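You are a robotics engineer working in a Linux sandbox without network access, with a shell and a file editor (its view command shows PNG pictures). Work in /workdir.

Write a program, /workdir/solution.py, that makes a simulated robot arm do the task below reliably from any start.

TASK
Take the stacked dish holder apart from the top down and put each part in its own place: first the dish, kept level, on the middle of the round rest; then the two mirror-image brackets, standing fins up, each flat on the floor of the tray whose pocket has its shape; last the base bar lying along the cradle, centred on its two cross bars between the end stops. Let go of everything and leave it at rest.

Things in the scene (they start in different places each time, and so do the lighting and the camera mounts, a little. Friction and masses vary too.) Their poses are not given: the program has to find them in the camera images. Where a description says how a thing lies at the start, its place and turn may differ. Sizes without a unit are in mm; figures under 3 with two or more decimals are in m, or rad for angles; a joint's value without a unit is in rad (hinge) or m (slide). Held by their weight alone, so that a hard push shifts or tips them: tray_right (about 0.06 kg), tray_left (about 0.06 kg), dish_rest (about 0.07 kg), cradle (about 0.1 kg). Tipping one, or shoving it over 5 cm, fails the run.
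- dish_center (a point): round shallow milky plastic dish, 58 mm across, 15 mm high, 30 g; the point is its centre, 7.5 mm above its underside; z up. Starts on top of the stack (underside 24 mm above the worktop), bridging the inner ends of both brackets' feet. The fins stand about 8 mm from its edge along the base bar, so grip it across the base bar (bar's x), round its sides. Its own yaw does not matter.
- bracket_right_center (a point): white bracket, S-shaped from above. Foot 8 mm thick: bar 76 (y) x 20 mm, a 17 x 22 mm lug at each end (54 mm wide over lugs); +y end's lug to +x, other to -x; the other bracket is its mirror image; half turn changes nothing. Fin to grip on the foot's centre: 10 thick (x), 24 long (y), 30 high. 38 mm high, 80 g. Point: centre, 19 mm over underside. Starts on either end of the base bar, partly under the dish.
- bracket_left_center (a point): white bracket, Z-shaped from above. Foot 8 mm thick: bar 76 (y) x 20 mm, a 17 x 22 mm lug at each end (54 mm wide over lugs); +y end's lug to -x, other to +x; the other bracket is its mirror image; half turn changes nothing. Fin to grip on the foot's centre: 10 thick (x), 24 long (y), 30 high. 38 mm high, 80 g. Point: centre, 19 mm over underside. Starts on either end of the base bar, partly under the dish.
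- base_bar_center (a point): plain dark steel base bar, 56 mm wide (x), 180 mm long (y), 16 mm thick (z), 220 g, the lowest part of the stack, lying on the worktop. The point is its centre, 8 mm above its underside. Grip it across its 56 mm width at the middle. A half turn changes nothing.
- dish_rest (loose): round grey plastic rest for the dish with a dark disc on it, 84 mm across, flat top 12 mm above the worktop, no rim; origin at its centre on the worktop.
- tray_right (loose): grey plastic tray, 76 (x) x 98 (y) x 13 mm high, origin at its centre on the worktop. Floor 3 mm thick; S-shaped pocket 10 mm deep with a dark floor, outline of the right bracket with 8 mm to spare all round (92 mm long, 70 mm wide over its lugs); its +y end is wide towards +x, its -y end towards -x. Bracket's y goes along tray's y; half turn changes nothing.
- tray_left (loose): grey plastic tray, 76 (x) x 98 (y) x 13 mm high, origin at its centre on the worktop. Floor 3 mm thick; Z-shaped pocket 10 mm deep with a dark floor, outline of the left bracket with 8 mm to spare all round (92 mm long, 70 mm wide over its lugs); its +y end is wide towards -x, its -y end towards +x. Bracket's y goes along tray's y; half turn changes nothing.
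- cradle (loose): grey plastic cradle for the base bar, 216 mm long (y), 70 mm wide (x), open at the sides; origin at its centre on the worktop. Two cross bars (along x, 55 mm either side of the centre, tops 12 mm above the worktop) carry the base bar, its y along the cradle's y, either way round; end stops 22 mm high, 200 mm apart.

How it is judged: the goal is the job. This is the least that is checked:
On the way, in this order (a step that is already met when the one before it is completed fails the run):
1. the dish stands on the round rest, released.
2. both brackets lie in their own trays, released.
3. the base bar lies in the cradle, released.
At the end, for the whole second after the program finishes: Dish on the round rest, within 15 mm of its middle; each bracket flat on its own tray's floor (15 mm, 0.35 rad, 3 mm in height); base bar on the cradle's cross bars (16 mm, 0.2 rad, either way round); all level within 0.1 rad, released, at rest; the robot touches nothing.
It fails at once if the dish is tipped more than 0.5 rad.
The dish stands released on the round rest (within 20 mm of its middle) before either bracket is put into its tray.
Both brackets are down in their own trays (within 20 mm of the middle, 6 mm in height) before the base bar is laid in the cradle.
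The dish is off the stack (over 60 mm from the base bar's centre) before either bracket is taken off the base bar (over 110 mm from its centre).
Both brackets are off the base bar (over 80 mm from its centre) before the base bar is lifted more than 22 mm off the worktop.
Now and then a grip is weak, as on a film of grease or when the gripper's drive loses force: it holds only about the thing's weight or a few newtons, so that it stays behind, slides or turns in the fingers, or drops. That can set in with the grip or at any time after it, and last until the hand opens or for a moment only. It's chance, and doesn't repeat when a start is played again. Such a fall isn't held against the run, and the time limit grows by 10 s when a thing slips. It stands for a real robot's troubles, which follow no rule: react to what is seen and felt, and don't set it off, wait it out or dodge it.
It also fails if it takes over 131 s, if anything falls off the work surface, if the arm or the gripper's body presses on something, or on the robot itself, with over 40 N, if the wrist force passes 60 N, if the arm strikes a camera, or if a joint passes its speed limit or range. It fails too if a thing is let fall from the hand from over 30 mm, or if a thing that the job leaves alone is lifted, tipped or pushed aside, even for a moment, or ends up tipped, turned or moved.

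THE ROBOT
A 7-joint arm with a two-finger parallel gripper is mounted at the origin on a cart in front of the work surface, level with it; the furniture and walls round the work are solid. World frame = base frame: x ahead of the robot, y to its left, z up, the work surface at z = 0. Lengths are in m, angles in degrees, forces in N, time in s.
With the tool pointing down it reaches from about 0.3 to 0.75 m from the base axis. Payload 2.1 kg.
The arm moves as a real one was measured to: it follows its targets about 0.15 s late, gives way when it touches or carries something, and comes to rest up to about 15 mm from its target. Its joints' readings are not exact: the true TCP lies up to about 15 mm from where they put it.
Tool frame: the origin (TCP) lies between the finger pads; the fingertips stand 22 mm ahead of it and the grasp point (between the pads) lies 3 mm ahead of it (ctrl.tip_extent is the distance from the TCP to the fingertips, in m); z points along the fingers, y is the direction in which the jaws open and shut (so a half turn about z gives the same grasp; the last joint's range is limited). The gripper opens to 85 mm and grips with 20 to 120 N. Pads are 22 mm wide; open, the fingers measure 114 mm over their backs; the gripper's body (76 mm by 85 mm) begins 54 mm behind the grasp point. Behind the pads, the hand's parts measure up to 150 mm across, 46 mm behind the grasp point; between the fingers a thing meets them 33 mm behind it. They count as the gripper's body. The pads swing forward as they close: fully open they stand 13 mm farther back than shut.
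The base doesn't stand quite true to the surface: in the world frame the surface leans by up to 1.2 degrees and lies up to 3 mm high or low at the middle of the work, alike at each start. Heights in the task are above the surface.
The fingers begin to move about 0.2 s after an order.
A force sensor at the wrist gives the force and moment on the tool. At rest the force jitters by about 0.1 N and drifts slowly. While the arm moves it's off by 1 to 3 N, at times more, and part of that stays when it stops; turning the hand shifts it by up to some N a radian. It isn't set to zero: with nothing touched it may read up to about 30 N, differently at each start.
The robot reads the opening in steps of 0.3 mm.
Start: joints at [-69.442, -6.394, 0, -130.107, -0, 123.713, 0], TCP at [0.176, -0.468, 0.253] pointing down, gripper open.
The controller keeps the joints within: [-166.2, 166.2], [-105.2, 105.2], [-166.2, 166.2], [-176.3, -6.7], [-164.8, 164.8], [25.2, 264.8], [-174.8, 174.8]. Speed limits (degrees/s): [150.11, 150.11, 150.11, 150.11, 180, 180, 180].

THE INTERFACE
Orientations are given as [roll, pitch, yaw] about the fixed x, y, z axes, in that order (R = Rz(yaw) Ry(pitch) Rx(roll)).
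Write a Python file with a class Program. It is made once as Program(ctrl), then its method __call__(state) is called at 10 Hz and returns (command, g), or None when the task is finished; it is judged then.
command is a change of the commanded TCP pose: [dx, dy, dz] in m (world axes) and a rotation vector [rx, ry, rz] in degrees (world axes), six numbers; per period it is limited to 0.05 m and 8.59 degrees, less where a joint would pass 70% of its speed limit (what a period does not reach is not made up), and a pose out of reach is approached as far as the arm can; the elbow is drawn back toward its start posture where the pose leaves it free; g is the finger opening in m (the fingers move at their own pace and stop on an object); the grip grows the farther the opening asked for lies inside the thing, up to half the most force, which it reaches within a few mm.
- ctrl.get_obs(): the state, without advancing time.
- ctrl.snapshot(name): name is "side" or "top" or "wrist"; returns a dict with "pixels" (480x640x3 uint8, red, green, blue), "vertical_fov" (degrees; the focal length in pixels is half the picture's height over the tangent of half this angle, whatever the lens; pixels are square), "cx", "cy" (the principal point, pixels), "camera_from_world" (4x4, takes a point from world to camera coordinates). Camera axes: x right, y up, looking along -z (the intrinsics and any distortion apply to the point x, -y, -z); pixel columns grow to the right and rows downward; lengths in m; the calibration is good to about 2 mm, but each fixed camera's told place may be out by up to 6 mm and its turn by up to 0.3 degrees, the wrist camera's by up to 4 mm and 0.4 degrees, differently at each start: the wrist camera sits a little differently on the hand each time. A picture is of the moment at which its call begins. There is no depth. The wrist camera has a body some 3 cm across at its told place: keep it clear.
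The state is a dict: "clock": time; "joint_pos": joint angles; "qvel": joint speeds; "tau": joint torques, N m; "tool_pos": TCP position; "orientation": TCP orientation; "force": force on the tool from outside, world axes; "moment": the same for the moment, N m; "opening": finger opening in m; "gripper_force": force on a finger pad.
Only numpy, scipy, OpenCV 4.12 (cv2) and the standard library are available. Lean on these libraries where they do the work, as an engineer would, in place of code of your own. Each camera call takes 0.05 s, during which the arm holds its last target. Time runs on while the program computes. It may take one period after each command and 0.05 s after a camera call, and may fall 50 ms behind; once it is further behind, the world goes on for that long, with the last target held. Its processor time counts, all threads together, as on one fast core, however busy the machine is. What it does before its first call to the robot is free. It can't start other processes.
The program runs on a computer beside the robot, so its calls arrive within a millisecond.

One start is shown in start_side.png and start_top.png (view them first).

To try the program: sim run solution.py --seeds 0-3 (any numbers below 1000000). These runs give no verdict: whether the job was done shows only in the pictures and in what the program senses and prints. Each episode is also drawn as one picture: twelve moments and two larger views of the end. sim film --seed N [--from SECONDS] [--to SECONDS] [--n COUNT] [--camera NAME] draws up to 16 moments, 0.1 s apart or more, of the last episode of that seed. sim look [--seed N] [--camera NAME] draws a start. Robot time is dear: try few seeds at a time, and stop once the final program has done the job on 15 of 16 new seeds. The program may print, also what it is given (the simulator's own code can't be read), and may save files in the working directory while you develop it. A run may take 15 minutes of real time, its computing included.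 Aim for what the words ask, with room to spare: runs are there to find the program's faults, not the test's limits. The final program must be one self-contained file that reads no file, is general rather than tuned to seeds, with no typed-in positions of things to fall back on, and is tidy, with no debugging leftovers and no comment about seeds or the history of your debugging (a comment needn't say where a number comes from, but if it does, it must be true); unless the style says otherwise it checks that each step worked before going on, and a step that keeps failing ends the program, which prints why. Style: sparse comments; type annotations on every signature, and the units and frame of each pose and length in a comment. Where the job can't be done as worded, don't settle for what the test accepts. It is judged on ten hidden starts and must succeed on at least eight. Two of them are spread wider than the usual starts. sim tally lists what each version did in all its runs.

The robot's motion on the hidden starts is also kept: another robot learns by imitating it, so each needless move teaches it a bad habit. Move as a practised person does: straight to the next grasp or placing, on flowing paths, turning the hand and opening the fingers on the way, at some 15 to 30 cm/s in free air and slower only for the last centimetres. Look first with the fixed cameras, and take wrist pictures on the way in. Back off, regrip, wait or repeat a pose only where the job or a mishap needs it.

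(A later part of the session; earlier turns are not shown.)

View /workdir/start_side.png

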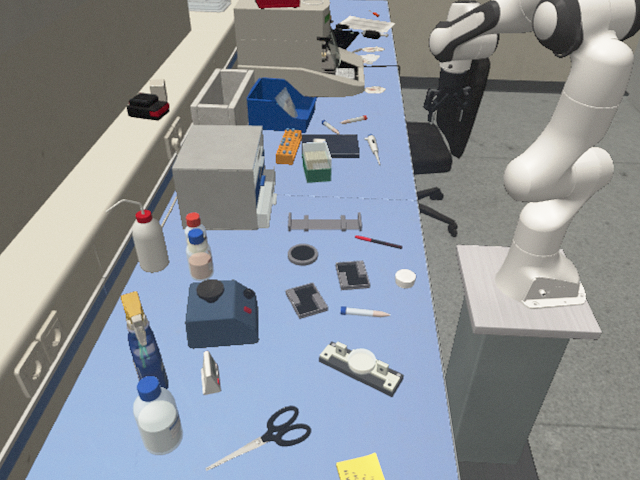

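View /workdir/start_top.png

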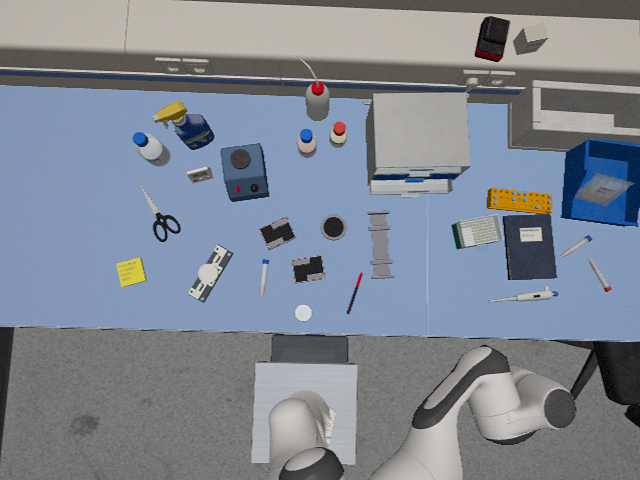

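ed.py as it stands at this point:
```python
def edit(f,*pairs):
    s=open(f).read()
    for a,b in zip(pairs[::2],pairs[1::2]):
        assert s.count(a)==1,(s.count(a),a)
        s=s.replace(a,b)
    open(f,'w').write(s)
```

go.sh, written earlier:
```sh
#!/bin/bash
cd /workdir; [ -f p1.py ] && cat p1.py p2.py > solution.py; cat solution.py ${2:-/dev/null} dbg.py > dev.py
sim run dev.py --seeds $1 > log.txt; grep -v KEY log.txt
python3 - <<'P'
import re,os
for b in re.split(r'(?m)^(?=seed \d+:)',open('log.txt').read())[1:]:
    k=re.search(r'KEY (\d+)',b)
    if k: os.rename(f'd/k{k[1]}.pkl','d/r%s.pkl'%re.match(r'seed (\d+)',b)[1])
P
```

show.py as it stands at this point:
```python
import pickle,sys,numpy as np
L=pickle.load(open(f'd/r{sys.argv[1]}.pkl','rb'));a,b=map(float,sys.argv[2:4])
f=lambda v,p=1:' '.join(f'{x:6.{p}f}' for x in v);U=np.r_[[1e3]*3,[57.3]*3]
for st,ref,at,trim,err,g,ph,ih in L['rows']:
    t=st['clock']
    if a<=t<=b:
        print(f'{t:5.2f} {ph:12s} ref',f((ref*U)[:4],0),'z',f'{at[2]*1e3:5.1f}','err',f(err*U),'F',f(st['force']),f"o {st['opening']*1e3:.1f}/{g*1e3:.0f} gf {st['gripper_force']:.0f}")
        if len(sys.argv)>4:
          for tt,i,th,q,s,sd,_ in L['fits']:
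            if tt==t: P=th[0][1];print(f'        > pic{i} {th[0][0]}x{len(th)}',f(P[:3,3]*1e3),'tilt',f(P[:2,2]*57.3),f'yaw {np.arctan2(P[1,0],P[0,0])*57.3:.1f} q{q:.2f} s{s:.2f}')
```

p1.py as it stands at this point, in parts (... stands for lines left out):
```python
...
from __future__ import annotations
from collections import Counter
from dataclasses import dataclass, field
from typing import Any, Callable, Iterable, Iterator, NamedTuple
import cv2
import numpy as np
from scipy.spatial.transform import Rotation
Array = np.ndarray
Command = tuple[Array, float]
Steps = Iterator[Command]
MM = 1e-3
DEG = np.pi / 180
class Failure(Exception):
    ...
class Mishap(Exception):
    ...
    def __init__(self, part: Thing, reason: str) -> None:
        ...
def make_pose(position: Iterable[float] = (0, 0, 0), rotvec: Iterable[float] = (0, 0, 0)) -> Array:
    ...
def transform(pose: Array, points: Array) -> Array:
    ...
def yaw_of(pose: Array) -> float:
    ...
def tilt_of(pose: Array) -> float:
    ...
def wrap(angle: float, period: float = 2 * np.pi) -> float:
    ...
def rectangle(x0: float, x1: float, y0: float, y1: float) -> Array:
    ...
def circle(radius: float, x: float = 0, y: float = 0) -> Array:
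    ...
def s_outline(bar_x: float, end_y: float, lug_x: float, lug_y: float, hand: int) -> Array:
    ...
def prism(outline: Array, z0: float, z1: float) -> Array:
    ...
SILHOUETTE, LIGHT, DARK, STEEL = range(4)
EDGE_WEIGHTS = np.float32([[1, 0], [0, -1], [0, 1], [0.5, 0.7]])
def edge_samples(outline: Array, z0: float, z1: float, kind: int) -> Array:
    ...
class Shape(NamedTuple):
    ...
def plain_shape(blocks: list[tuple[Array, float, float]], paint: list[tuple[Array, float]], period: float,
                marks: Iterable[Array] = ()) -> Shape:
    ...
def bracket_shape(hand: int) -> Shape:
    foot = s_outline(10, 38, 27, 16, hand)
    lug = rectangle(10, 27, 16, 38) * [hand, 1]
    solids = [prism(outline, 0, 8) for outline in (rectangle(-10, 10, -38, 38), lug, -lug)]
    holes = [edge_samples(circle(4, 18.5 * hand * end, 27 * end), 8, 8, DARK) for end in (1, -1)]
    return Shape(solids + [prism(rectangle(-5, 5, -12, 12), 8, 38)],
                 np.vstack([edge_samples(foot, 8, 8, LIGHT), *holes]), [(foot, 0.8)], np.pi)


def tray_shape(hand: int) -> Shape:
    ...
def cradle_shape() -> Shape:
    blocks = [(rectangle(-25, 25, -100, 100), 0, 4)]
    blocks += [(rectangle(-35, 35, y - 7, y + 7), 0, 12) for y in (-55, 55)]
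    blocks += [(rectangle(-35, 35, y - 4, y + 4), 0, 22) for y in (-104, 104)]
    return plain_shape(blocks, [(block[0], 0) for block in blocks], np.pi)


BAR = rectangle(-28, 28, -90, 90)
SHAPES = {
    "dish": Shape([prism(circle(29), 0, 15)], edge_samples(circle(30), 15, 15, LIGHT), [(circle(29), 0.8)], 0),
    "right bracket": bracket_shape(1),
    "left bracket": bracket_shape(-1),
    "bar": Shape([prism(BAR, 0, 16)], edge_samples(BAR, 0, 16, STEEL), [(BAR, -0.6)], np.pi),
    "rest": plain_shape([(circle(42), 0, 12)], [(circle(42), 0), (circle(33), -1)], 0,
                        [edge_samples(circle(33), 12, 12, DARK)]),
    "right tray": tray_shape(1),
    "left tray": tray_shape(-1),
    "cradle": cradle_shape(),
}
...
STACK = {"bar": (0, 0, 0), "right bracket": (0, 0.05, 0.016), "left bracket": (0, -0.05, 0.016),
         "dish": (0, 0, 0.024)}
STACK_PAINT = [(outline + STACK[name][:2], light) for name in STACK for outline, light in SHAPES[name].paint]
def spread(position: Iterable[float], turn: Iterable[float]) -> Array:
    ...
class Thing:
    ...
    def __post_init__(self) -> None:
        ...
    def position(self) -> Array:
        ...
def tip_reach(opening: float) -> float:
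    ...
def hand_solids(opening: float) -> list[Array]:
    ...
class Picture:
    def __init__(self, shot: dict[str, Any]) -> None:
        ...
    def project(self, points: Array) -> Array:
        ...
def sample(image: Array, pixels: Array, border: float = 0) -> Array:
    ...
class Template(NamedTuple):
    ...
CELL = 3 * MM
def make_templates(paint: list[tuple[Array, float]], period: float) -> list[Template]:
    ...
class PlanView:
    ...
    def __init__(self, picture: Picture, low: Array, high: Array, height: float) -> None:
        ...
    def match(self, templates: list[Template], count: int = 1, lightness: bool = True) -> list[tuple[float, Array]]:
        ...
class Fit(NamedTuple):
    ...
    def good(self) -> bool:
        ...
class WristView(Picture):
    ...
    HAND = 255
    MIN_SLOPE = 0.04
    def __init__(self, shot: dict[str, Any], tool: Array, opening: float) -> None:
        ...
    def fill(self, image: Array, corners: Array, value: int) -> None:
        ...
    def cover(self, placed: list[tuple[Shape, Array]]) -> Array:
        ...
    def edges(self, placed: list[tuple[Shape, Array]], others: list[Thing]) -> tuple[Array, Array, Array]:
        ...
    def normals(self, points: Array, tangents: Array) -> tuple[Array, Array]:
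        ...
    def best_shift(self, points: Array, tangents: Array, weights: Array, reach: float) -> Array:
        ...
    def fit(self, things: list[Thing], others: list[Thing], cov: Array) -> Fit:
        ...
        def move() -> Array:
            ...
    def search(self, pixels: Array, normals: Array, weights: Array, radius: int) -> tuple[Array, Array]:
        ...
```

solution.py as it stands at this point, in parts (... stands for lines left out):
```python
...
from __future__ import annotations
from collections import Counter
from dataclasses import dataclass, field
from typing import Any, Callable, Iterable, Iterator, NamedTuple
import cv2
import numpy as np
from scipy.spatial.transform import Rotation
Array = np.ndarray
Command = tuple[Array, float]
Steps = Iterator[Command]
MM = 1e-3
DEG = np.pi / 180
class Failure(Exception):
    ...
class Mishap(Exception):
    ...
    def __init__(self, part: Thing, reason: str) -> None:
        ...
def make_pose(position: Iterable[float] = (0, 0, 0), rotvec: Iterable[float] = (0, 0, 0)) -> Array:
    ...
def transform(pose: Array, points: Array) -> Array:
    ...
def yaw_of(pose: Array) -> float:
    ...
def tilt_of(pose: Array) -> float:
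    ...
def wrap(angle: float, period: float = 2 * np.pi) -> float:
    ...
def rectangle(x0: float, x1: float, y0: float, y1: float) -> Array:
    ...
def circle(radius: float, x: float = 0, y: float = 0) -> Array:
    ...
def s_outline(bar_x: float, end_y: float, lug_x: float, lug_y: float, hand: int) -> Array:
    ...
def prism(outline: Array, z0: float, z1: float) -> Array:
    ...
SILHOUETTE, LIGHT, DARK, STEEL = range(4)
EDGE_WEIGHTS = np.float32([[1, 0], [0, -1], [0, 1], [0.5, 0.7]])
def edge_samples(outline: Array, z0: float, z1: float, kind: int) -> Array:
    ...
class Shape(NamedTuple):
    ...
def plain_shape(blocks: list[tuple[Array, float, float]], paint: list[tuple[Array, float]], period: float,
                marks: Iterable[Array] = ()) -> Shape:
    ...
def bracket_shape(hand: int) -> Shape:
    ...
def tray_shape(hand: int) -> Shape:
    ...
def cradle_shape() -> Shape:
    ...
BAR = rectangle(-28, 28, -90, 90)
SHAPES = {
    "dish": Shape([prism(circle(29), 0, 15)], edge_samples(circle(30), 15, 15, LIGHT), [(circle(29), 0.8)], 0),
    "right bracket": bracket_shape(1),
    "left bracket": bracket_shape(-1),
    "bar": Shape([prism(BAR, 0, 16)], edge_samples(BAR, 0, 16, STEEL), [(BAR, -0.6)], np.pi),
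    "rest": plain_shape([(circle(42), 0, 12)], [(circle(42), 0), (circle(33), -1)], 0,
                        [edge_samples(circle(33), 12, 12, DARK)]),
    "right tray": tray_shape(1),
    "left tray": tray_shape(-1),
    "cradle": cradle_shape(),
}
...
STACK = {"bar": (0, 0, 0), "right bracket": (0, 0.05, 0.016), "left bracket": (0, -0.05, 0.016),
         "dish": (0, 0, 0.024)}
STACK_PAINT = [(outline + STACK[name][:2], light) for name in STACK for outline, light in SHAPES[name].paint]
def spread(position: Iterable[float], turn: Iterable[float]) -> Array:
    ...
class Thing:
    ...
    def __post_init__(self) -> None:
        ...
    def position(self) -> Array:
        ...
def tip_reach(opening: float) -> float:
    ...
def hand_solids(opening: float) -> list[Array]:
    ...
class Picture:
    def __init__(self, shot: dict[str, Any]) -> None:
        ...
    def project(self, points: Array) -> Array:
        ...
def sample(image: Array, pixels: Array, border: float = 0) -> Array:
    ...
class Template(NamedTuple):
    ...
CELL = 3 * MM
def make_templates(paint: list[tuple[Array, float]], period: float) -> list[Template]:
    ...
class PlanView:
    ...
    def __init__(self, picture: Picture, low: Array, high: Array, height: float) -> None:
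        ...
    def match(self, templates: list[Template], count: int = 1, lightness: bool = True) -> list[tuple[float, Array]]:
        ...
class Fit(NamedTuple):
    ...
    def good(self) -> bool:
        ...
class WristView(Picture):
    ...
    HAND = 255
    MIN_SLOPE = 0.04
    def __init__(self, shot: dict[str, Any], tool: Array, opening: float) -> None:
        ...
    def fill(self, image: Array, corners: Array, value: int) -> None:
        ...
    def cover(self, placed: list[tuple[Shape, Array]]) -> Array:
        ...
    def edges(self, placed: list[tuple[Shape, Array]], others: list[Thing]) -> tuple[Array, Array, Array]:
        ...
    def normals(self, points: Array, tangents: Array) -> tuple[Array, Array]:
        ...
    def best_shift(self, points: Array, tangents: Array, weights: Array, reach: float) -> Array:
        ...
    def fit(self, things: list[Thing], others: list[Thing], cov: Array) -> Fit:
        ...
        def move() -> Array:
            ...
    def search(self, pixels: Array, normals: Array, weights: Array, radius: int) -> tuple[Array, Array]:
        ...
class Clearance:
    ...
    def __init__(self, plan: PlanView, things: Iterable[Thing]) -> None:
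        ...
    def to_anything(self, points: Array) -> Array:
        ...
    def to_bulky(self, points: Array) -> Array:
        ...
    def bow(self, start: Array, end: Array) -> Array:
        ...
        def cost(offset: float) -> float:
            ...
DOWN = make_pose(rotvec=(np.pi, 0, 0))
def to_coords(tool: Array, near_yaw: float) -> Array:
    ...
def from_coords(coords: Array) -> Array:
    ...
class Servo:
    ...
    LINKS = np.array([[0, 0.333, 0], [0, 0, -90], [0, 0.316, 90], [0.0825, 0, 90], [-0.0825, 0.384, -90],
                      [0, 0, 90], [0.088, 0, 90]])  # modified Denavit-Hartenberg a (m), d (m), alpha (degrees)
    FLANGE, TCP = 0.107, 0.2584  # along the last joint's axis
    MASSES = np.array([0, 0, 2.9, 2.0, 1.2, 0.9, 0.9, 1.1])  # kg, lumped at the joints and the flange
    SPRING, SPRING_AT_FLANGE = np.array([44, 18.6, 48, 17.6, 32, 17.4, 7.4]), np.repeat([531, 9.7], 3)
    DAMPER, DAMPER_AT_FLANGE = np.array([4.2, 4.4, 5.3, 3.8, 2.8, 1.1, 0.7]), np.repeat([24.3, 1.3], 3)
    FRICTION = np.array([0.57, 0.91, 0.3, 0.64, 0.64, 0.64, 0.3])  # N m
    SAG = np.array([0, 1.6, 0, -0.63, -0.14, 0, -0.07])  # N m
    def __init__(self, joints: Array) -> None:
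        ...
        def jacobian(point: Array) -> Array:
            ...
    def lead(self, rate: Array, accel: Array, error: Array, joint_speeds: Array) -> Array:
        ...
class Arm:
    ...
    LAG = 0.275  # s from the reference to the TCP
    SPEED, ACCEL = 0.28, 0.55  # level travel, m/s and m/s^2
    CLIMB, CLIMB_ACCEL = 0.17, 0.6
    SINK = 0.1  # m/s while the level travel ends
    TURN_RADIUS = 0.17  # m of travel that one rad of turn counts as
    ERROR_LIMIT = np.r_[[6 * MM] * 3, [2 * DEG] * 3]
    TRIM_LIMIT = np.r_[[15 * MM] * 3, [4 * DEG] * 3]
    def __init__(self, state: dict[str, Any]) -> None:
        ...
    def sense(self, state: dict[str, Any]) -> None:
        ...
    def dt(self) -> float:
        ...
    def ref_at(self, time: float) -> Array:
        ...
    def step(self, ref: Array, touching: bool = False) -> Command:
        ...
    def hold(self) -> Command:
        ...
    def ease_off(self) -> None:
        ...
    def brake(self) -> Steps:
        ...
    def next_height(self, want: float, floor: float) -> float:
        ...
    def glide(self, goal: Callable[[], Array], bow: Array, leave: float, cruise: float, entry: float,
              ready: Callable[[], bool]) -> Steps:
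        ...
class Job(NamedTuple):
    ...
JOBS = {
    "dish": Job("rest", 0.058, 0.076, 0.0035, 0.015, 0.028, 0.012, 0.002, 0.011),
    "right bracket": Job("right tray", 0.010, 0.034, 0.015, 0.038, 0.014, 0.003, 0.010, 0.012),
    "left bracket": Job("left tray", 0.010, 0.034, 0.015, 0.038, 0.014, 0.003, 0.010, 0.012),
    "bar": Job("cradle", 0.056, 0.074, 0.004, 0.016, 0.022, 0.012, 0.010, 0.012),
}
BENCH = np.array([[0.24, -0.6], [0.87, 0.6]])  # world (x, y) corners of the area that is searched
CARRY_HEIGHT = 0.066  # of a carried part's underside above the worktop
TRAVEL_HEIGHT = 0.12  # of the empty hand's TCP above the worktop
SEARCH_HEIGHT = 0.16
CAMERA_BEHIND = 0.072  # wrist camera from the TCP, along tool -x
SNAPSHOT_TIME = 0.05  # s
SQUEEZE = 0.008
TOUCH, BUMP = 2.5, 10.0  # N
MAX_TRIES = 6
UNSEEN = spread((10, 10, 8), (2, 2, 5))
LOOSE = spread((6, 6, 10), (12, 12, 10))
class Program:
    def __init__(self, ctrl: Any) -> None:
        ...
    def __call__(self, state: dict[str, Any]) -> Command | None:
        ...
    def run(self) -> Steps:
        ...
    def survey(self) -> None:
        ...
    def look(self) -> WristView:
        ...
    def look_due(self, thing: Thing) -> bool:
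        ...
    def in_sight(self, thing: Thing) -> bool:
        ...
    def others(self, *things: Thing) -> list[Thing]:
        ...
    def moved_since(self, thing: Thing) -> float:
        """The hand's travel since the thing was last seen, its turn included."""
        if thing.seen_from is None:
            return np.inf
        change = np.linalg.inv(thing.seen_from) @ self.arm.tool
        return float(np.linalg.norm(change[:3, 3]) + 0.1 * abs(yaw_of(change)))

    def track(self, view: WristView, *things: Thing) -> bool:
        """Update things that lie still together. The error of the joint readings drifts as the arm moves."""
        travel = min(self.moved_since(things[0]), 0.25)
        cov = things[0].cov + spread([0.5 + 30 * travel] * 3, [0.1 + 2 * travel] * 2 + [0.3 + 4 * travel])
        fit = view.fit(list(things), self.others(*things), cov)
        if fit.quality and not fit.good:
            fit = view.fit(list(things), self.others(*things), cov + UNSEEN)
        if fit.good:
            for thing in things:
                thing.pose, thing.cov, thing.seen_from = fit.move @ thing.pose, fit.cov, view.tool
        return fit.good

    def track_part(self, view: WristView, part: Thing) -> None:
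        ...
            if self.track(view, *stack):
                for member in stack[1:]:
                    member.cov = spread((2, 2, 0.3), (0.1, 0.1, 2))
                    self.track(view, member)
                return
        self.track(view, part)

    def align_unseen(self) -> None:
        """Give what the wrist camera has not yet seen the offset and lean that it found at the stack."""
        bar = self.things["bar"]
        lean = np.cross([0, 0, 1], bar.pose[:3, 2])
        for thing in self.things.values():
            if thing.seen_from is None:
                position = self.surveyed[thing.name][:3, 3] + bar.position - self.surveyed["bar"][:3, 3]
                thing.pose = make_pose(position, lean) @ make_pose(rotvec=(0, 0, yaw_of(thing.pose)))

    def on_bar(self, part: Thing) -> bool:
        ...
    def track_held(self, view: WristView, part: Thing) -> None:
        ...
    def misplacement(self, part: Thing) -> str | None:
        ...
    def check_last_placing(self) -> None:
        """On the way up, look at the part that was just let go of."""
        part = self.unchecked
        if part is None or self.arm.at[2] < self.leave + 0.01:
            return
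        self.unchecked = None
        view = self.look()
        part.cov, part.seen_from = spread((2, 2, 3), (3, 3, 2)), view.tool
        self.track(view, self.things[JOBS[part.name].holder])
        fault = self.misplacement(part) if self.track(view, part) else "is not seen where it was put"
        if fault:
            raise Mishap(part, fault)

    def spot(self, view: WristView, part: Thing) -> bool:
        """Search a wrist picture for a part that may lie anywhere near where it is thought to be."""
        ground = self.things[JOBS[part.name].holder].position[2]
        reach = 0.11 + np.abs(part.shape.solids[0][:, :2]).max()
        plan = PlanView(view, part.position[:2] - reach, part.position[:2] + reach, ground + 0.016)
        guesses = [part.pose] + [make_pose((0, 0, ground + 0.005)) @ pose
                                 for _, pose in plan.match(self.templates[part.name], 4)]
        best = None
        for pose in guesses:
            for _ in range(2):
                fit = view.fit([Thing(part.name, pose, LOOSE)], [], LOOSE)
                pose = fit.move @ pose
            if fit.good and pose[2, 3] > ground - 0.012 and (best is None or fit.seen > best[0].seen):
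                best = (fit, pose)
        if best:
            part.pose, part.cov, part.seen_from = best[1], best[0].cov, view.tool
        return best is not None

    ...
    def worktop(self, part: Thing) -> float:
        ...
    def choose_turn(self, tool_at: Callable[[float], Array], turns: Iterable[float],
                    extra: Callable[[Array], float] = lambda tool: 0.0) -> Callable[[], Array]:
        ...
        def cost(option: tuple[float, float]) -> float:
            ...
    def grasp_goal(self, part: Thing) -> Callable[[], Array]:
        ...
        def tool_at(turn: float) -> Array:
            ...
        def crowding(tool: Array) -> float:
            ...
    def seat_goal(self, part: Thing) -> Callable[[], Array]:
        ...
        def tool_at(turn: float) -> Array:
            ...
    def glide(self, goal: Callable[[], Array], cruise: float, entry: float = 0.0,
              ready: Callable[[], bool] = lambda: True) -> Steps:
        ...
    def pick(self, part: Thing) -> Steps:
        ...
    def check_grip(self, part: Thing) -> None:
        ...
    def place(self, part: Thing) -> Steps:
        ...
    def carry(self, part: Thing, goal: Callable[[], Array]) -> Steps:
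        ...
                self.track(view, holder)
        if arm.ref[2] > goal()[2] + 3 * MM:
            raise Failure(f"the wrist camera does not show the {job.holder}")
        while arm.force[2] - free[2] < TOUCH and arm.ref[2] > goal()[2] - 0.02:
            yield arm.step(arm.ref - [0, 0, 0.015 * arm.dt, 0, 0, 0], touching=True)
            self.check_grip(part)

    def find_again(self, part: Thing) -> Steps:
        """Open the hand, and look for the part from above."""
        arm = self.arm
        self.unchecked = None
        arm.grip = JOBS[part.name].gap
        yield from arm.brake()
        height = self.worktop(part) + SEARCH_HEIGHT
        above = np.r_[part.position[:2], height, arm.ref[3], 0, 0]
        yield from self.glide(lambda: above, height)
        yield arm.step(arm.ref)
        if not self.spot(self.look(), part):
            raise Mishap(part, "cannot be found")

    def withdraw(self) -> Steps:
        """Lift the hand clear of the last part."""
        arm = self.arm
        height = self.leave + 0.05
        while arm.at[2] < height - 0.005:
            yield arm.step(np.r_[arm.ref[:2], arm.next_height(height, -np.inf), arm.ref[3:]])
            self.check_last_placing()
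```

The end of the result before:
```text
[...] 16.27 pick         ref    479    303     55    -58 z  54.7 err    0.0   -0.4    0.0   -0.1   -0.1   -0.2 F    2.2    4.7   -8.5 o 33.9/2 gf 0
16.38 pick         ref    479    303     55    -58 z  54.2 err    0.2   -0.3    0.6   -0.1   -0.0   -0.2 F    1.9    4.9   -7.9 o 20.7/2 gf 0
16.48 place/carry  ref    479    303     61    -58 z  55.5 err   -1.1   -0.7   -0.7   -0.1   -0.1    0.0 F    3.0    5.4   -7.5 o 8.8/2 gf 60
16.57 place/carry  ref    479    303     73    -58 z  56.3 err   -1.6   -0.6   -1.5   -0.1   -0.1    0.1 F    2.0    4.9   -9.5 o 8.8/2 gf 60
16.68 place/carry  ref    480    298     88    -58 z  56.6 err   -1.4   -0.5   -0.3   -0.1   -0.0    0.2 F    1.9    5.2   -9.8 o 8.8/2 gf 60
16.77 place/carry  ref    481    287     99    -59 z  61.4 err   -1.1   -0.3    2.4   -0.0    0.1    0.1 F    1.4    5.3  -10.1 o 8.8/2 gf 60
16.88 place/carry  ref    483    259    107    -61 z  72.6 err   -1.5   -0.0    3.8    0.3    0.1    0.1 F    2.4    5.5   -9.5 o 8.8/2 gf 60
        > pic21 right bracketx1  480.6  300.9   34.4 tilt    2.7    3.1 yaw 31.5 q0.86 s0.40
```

```bash
cd /workdir; cat > ov.py <<'E'
from solution import *
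import pickle,sys
def toolpose(st):
    T=make_pose(st['tool_pos']);T[:3,:3]=Rotation.from_euler('xyz',st['orientation'],degrees=True).as_matrix();return T
L=pickle.load(open(f'd/r{sys.argv[1]}.pkl','rb'));ims=[]
for a in sys.argv[2:]:
    i,k=(map(int,a.split(':')) if ':' in a else (int(a),0));n,t,s,st=L['pics'][i]
    v=WristView(s,toolpose(st),st['opening']);Z=2;im=cv2.resize(cv2.convertScaleAbs(s['pixels'][...,::-1],alpha=1.2),None,fx=Z,fy=Z,interpolation=2)
    fs=[f for f in L['fits'] if f[1]==i]
    if fs:
        f=fs[k];p,tg,w=v.edges([(SHAPES[n],P) for n,P in f[2]],[Thing(n,P,None) for n,P in f[6]])
        if len(p):
            px,nr=v.normals(p,tg);m,fo=v.search(px,nr,w,3)
            for q,ok in zip(px,fo&(abs(m)<1.2)): cv2.circle(im,tuple(np.round((q*Z+.5)*4).astype(int)),7,(0,255,0) if ok else (0,0,255),-1,shift=2)
        cv2.putText(im,f'{a} t{t:.1f} {f[2][0][0]} q{f[3]:.2f}',(340,40),0,.9,(0,255,255),2)
    ims.append(im[:860,320:960] if len(sys.argv)>6 else im)
n=3 if len(ims)>4 else 2
while len(ims)%n: ims.append(ims[0]*0)
cv2.imwrite('m.png',np.vstack([np.hstack(ims[i:i+n]) for i in range(0,len(ims),n)]))
E
python3 ov.py 0 2 11 3 12 19 27
```

View /workdir/m.png

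View /workdir/pics/film_26_0.png

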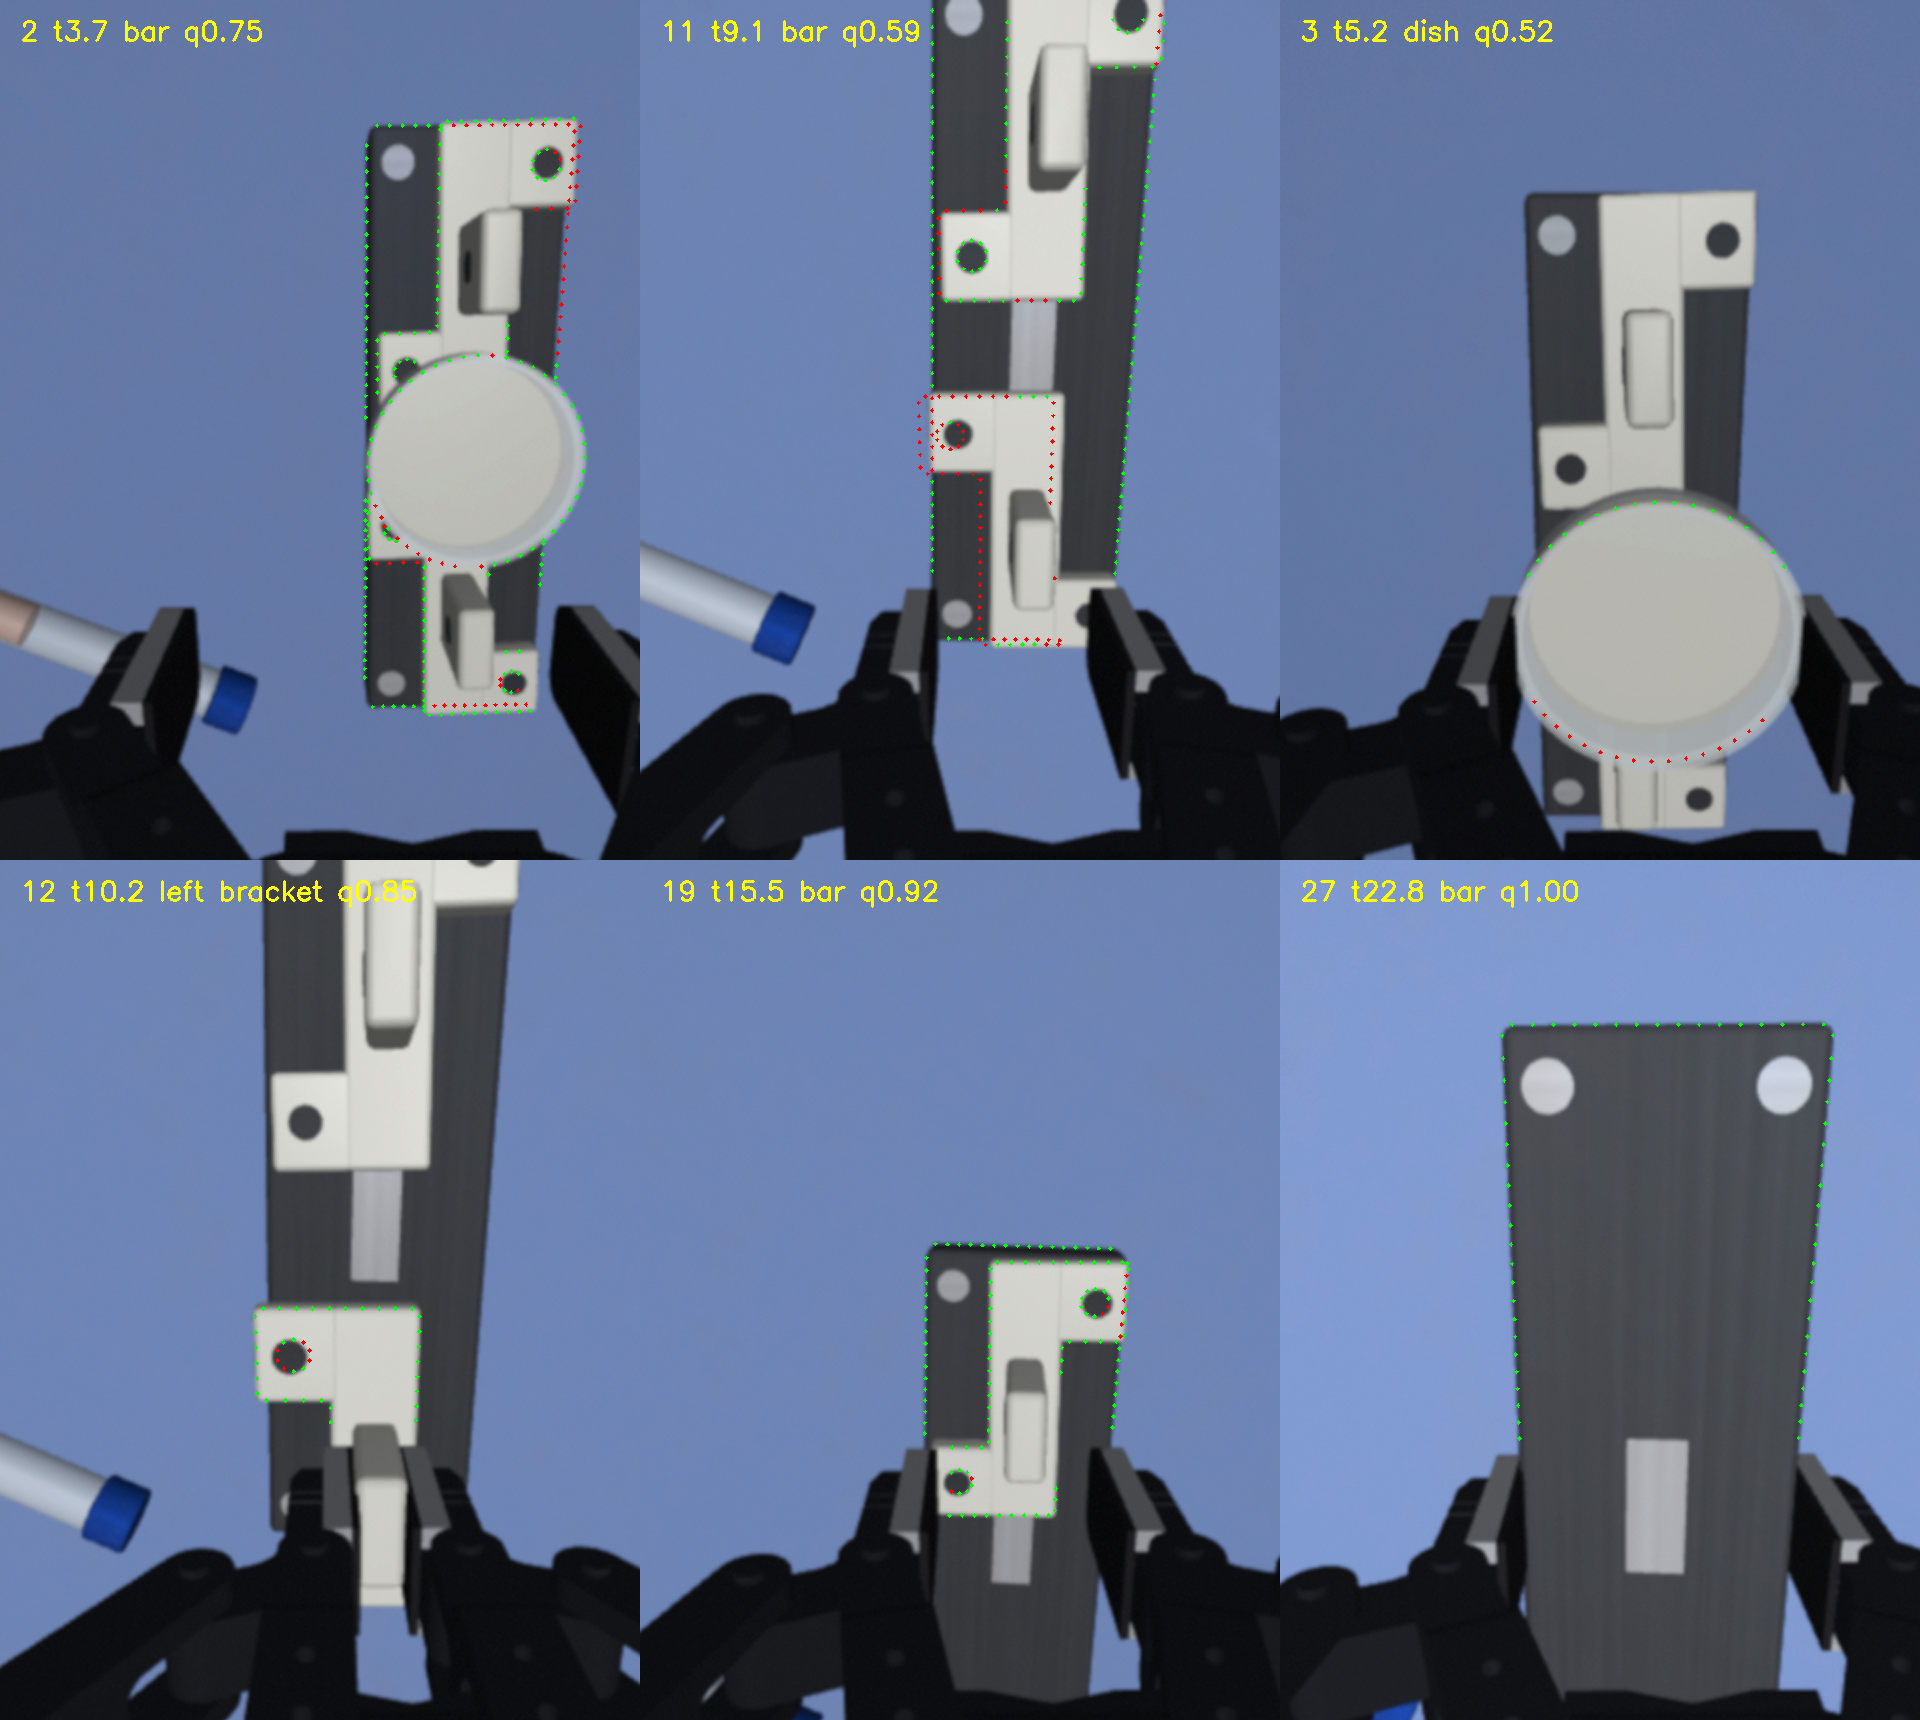

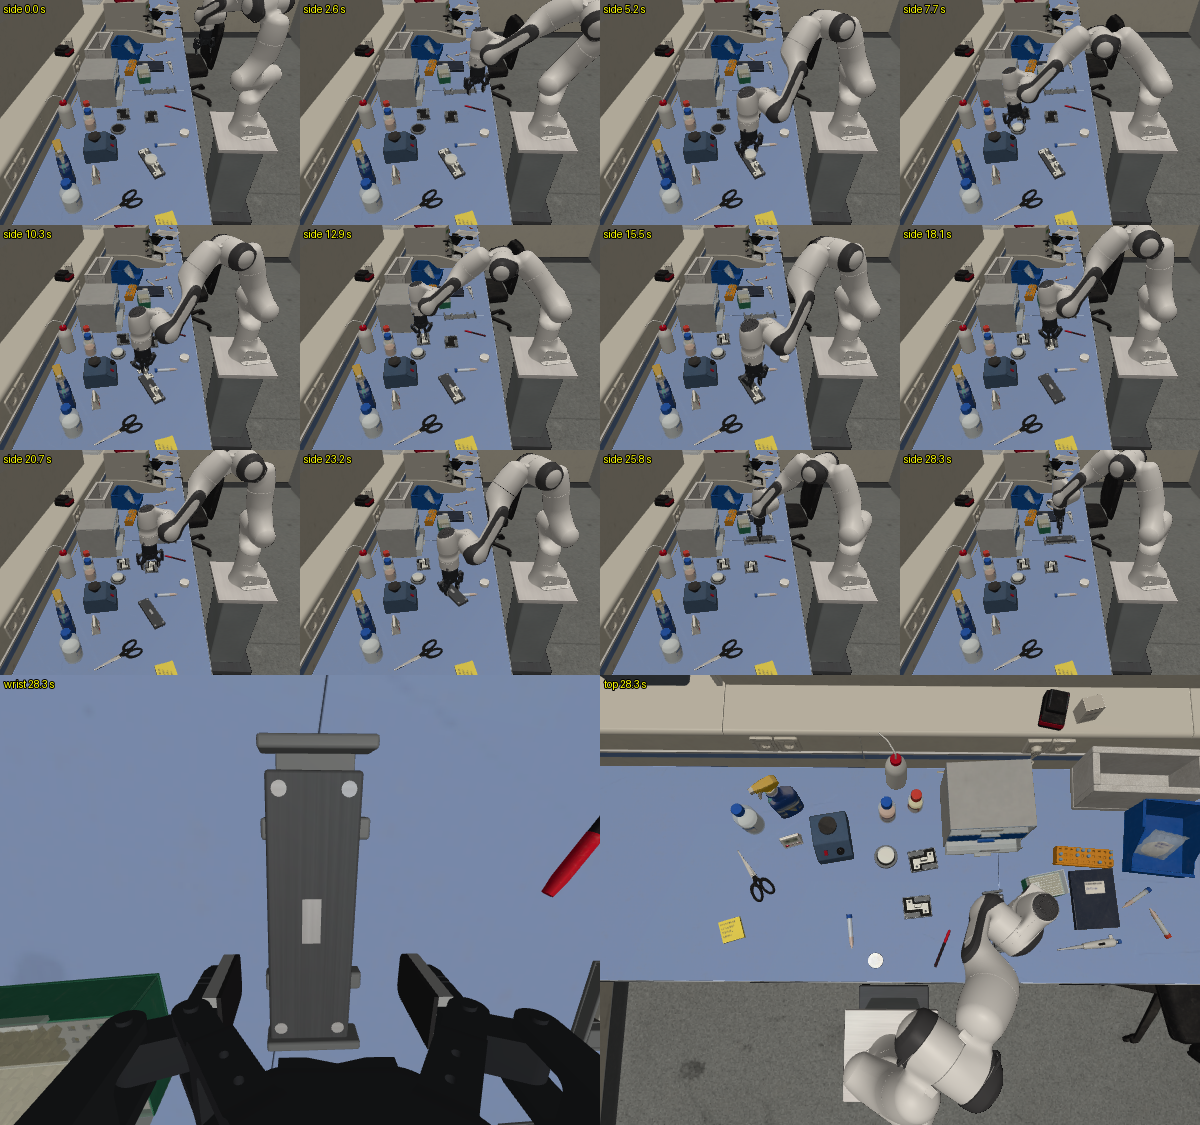

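```bash
cd /workdir; python3 - <<'E'
from ed import edit
s=open('p2.py').read()
a=s.index('    def track(self');b=s.index('    def align_unseen')
s=s[:a]+'''    def track(self, view: WristView, thing: Thing, riders: Iterable[Thing] = (), cov: Array | None = None) -> bool:
        """Update a thing that lies still, and take along the `riders` that lie with it."""
        if cov is None:  # the error of the joint readings drifts as the arm moves
            travel = min(self.moved_since(thing), 0.25)
            cov = thing.cov + spread([0.5 + 30 * travel] * 3, [0.05 + 1.5 * travel] * 2 + [0.3 + 4 * travel])
        fit = view.fit([thing], self.others(thing), cov)
        if fit.quality and not fit.good:
            fit = view.fit([thing], self.others(thing), cov + SHIFTED)
        if fit.good:
            thing.cov, thing.seen_from = fit.cov, view.tool
            for moved in {thing, *riders}:
                moved.pose = fit.move @ moved.pose
        return fit.good

    def track_part(self, view: WristView, part: Thing) -> None:
        """Update a part to be picked; while it is stacked, the bar gives its height and lean."""
        bar = self.things["bar"]
        stack = [self.things[name] for name in STACK if self.on_bar(self.things[name])]
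        if part is bar or part not in stack:
            self.track(view, part)
            return
        if bar.seen_from is None:
            fit = view.fit(stack, self.others(*stack), SHIFTED + spread((0, 0, 8), (0, 0, 0)))
            if fit.quality < 0.45 or fit.seen < 0.25:
                return
            for member in stack:
                member.pose = fit.move @ member.pose
        if self.track(view, bar, stack):
            for member in stack[1:]:
                self.track(view, member, cov=spread((2.5, 2.5, 0.3), (0.1, 0.1, 2)))
        else:
            self.track(view, part, stack)

'''+s[b:]
a=s.index('    def find_again');b=s.index('    def withdraw')
s=s[:a]+'''    def find_again(self, part: Thing) -> Steps:
        """Open the hand and look for the part from above, from higher up if need be."""
        arm = self.arm
        self.unchecked = None
        arm.grip = JOBS[part.name].gap
        yield from arm.brake()
        for height in self.worktop(part) + SEARCH_HEIGHTS:
            above = np.r_[part.position[:2], height, arm.ref[3], 0, 0]
            yield from self.glide(above.copy, height)
            for _ in range(2):
                yield arm.step(arm.ref)
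            if self.spot(self.look(), part):
                return
        raise Failure(f"the {part.name} is lost, or lies in a way it cannot be gripped")

'''+s[b:]
open('p2.py','w').write(s)
edit('p2.py','SEARCH_HEIGHT = 0.16','SEARCH_HEIGHTS = np.array([0.12, 0.22])',
'LOOSE = ','SHIFTED = spread((10, 10, 3), (0.1, 0.1, 4))\nLOOSE = ',
'reach = 0.11 + np.abs','reach = self.arm.at[2] - ground + np.abs',
'''        part.cov, part.seen_from = spread((2, 2, 3), (3, 3, 2)), view.tool
        self.track(view, self.things[JOBS[part.name].holder])
        fault = self.misplacement(part) if self.track(view, part) else''','''        self.track(view, self.things[JOBS[part.name].holder])
        seen = self.track(view, part, cov=spread((3, 3, 3), (3, 3, 2)))
        fault = self.misplacement(part) if seen else''')
edit('p1.py','circle(30), 15','circle(30.4), 15','18.5 * hand','19 * hand')
E
cat > summ.py <<'E'
import pickle,sys,numpy as np
for s in sys.argv[1:]:
    L=pickle.load(open(f'd/r{s}.pkl','rb'));R=L['rows'];out=[]
    gf=np.array([r[0]['gripper_force'] for r in R]);c=np.array([r[6].startswith('place') for r in R]);t=np.array([r[0]['clock'] for r in R])
    e=np.flatnonzero(np.diff(np.r_[0,c,0]));F=np.array([r[0]['force'] for r in R]);at=np.array([r[2] for r in R])
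    sp=np.linalg.norm(np.diff(at[:,:3],axis=0),axis=1)/np.diff(t)
    print(s,f'T{t[-1]:.1f} slow {np.diff(t)[sp<.02].sum():.1f}s q7 {max(abs(r[0]["joint_pos"][6]) for r in R):.0f} lean {np.abs(at[:,4:]).max()*57.3:.1f} |',' '.join(f'[{t[a]:.1f}-{t[b-1]:.1f} gf{gf[a:b].min():.0f} Fg{np.linalg.norm(F[a:a+3]-F[a-5],axis=1).max():.0f} Fp{np.linalg.norm(F[max(a,b-10):b]-F[max(a,b-14)],axis=1).max():.0f}]' for a,b in zip(e[::2],e[1::2])))
E
./go.sh 2-7; python3 summ.py 2 3 4 5 6 7
```

```text
seed 2: ran (30.67 s, 0.72 s of it while the program computed)
  peaks (forces smoothed over 0.04 s; joint_speed as a share of its limit): {'wrist_N': 10.85, 'joint_speed': 0.54}
  printed:
    8.0 lie dish: [2.5 0.5 0.5] yaw 0.0 tilt 0.2 q 1.00/1.00
    12.7 lie right bracket: [-2.8  3.5 13.7] yaw -0.5 tilt 0.3 q 1.00/0.65
    14.4 lie right bracket: [0.8 1.1 0.1] yaw 0.2 tilt 1.4 q 0.97/0.72
    20.5 lie left bracket: [-2.7  1.8 -0.1] yaw 0.5 tilt 0.8 q 1.00/0.82
    Stopped: the wrist camera does not show the cradle.
seed 3: ran (24.89 s, 0.69 s of it while the program computed)
  peaks (forces smoothed over 0.04 s; joint_speed as a share of its limit): {'wrist_N': 11.68, 'joint_speed': 0.53}
  printed:
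    6.4 lie dish: [1.5 0.  0.7] yaw 0.0 tilt 0.5 q 1.00/1.00
    11.3 lie right bracket: [-0.5  0.9  0. ] yaw -0.3 tilt 0.3 q 1.00/0.72
    16.7 lie left bracket: [ 0.7  1.  -0.5] yaw 0.2 tilt 0.8 q 1.00/0.74
    23.3 lie bar: [-0.8 -1.6  1.4] yaw 0.2 tilt 0.6 q 0.96/0.76
    All four parts are in their places.
seed 4: ran (33.59 s, 0.64 s of it while the program computed)
  peaks (forces smoothed over 0.04 s; joint_speed as a share of its limit): {'wrist_N': 16.38, 'joint_speed': 0.44}
  printed:
    7.4 lie dish: [ 2.4 -0.8  0.9] yaw -0.0 tilt 0.2 q 1.00/1.00
    12.6 lie right bracket: [ 0.8  5.3 25.6] yaw -0.7 tilt 8.2 q 0.63/0.37
    Trying again: the right bracket does not lie flat on the right tray.
    Trying again: the right bracket is not between the fingers.
    16.7 lie right bracket: [-2.2 -3.2  8.9] yaw 1.2 tilt 0.3 q 1.00/0.66
    17.6 lie right bracket: [ 0.1 -2.4  7.7] yaw 0.5 tilt 0.1 q 1.00/0.68
    18.9 lie right bracket: [ 0.  -1.1  4.8] yaw 0.3 tilt 0.1 q 1.00/0.67
    19.8 lie right bracket: [0.7 1.6 1.9] yaw -0.1 tilt 0.3 q 0.99/0.81
    25.8 lie left bracket: [-1.3  2.5  0.5] yaw -0.2 tilt 0.5 q 1.00/0.79
    31.9 lie bar: [-1.5 -0.8 -1.8] yaw -0.7 tilt 1.0 q 0.94/0.70
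    All four parts are in their places.
seed 5: ran (27.14 s, 0.64 s of it while the program computed)
  peaks (forces smoothed over 0.04 s; joint_speed as a share of its limit): {'wrist_N': 17.95, 'joint_speed': 0.34}
  printed:
    6.4 lie dish: [-1.9 -1.2  1. ] yaw 0.0 tilt 0.4 q 0.96/0.96
    11.8 lie left bracket: [0.1 1.1 1. ] yaw -0.4 tilt 0.3 q 1.00/0.73
    17.9 lie right bracket: [-0.1  0.   1.4] yaw 0.7 tilt 0.3 q 1.00/0.76
    25.5 lie bar: [ 0.8 -2.5  1.5] yaw -0.1 tilt 0.4 q 0.93/0.73
    All four parts are in their places.
seed 6: ran (33.09 s, 0.69 s of it while the program computed)
  peaks (forces smoothed over 0.04 s; joint_speed as a share of its limit): {'wrist_N': 11.73, 'joint_speed': 0.42}
  printed:
    8.9 lie dish: [ 3.7 -2.6 -0. ] yaw 0.0 tilt 0.7 q 1.00/1.00
    14.9 lie right bracket: [-0.6 -1.5 -0.1] yaw -0.5 tilt 0.6 q 1.00/0.74
    21.5 lie left bracket: [-1.8  1.4  0.1] yaw -0.0 tilt 0.5 q 1.00/0.74
    Stopped: the wrist camera does not show the cradle.
seed 7: ran (26.73 s, 0.63 s of it while the program computed)
  peaks (forces smoothed over 0.04 s; joint_speed as a share of its limit): {'wrist_N': 12.59, 'joint_speed': 0.3}
  printed:
    6.4 lie dish: [-0.8  0.5  0.7] yaw -0.0 tilt 0.8 q 1.00/1.00
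    11.1 lie right bracket: [ 1.3 -0.1  0.9] yaw -0.3 tilt 0.9 q 1.00/0.71
    16.8 lie left bracket: [-0.7 -0.5  0.9] yaw -0.0 tilt 0.6 q 1.00/0.84
    Stopped: the wrist camera does not show the cradle.
seed 2 drawn, picture: /workdir/pics/film_32_2.png
seed 3 drawn, picture: /workdir/pics/film_32_3.png
seed 4 drawn, picture: /workdir/pics/film_32_4.png
seed 5 drawn, picture: /workdir/pics/film_32_5.png
seed 6 drawn, picture: /workdir/pics/film_32_6.png
seed 7 drawn, picture: /workdir/pics/film_32_7.png
6 run
2 T29.3 slow 8.4s q7 85 lean 4.2 | [4.9-7.4 gf63 Fg2 Fp7] [10.0-13.8 gf59 Fg2 Fp8] [17.2-19.9 gf59 Fg1 Fp3] [22.8-29.2 gf66 Fg4 Fp0]
3 T23.5 slow 4.8s q7 64 lean 5.1 | [3.3-5.8 gf64 Fg1 Fp9] [8.4-10.7 gf58 Fg2 Fp8] [13.3-16.0 gf59 Fg2 Fp5] [19.0-22.6 gf67 Fg3 Fp16]
4 T32.2 slow 8.0s q7 134 lean 24.2 | [4.9-6.8 gf63 Fg2 Fp8] [8.9-11.9 gf59 Fg2 Fp6] [15.5-19.1 gf58 Fg2 Fp5] [22.6-25.1 gf60 Fg2 Fp5] [27.6-31.3 gf66 Fg3 Fp8]
5 T25.7 slow 5.2s q7 108 lean 4.8 | [2.7-5.7 gf65 Fg2 Fp3] [8.8-11.1 gf59 Fg2 Fp4] [13.9-17.2 gf60 Fg2 Fp6] [20.6-24.9 gf68 Fg3 Fp10]
6 T31.7 slow 8.2s q7 87 lean 3.4 | [5.0-8.2 gf64 Fg1 Fp15] [11.6-14.2 gf60 Fg1 Fp4] [17.1-20.8 gf59 Fg3 Fp5] [24.5-31.6 gf68 Fg2 Fp0]
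7 T25.3 slow 8.3s q7 104 lean 4.2 | [3.5-5.8 gf64 Fg2 Fp15] [7.8-10.4 gf59 Fg1 Fp6] [13.5-16.1 gf59 Fg2 Fp7] [18.7-25.2 gf40 Fg2 Fp0]
```

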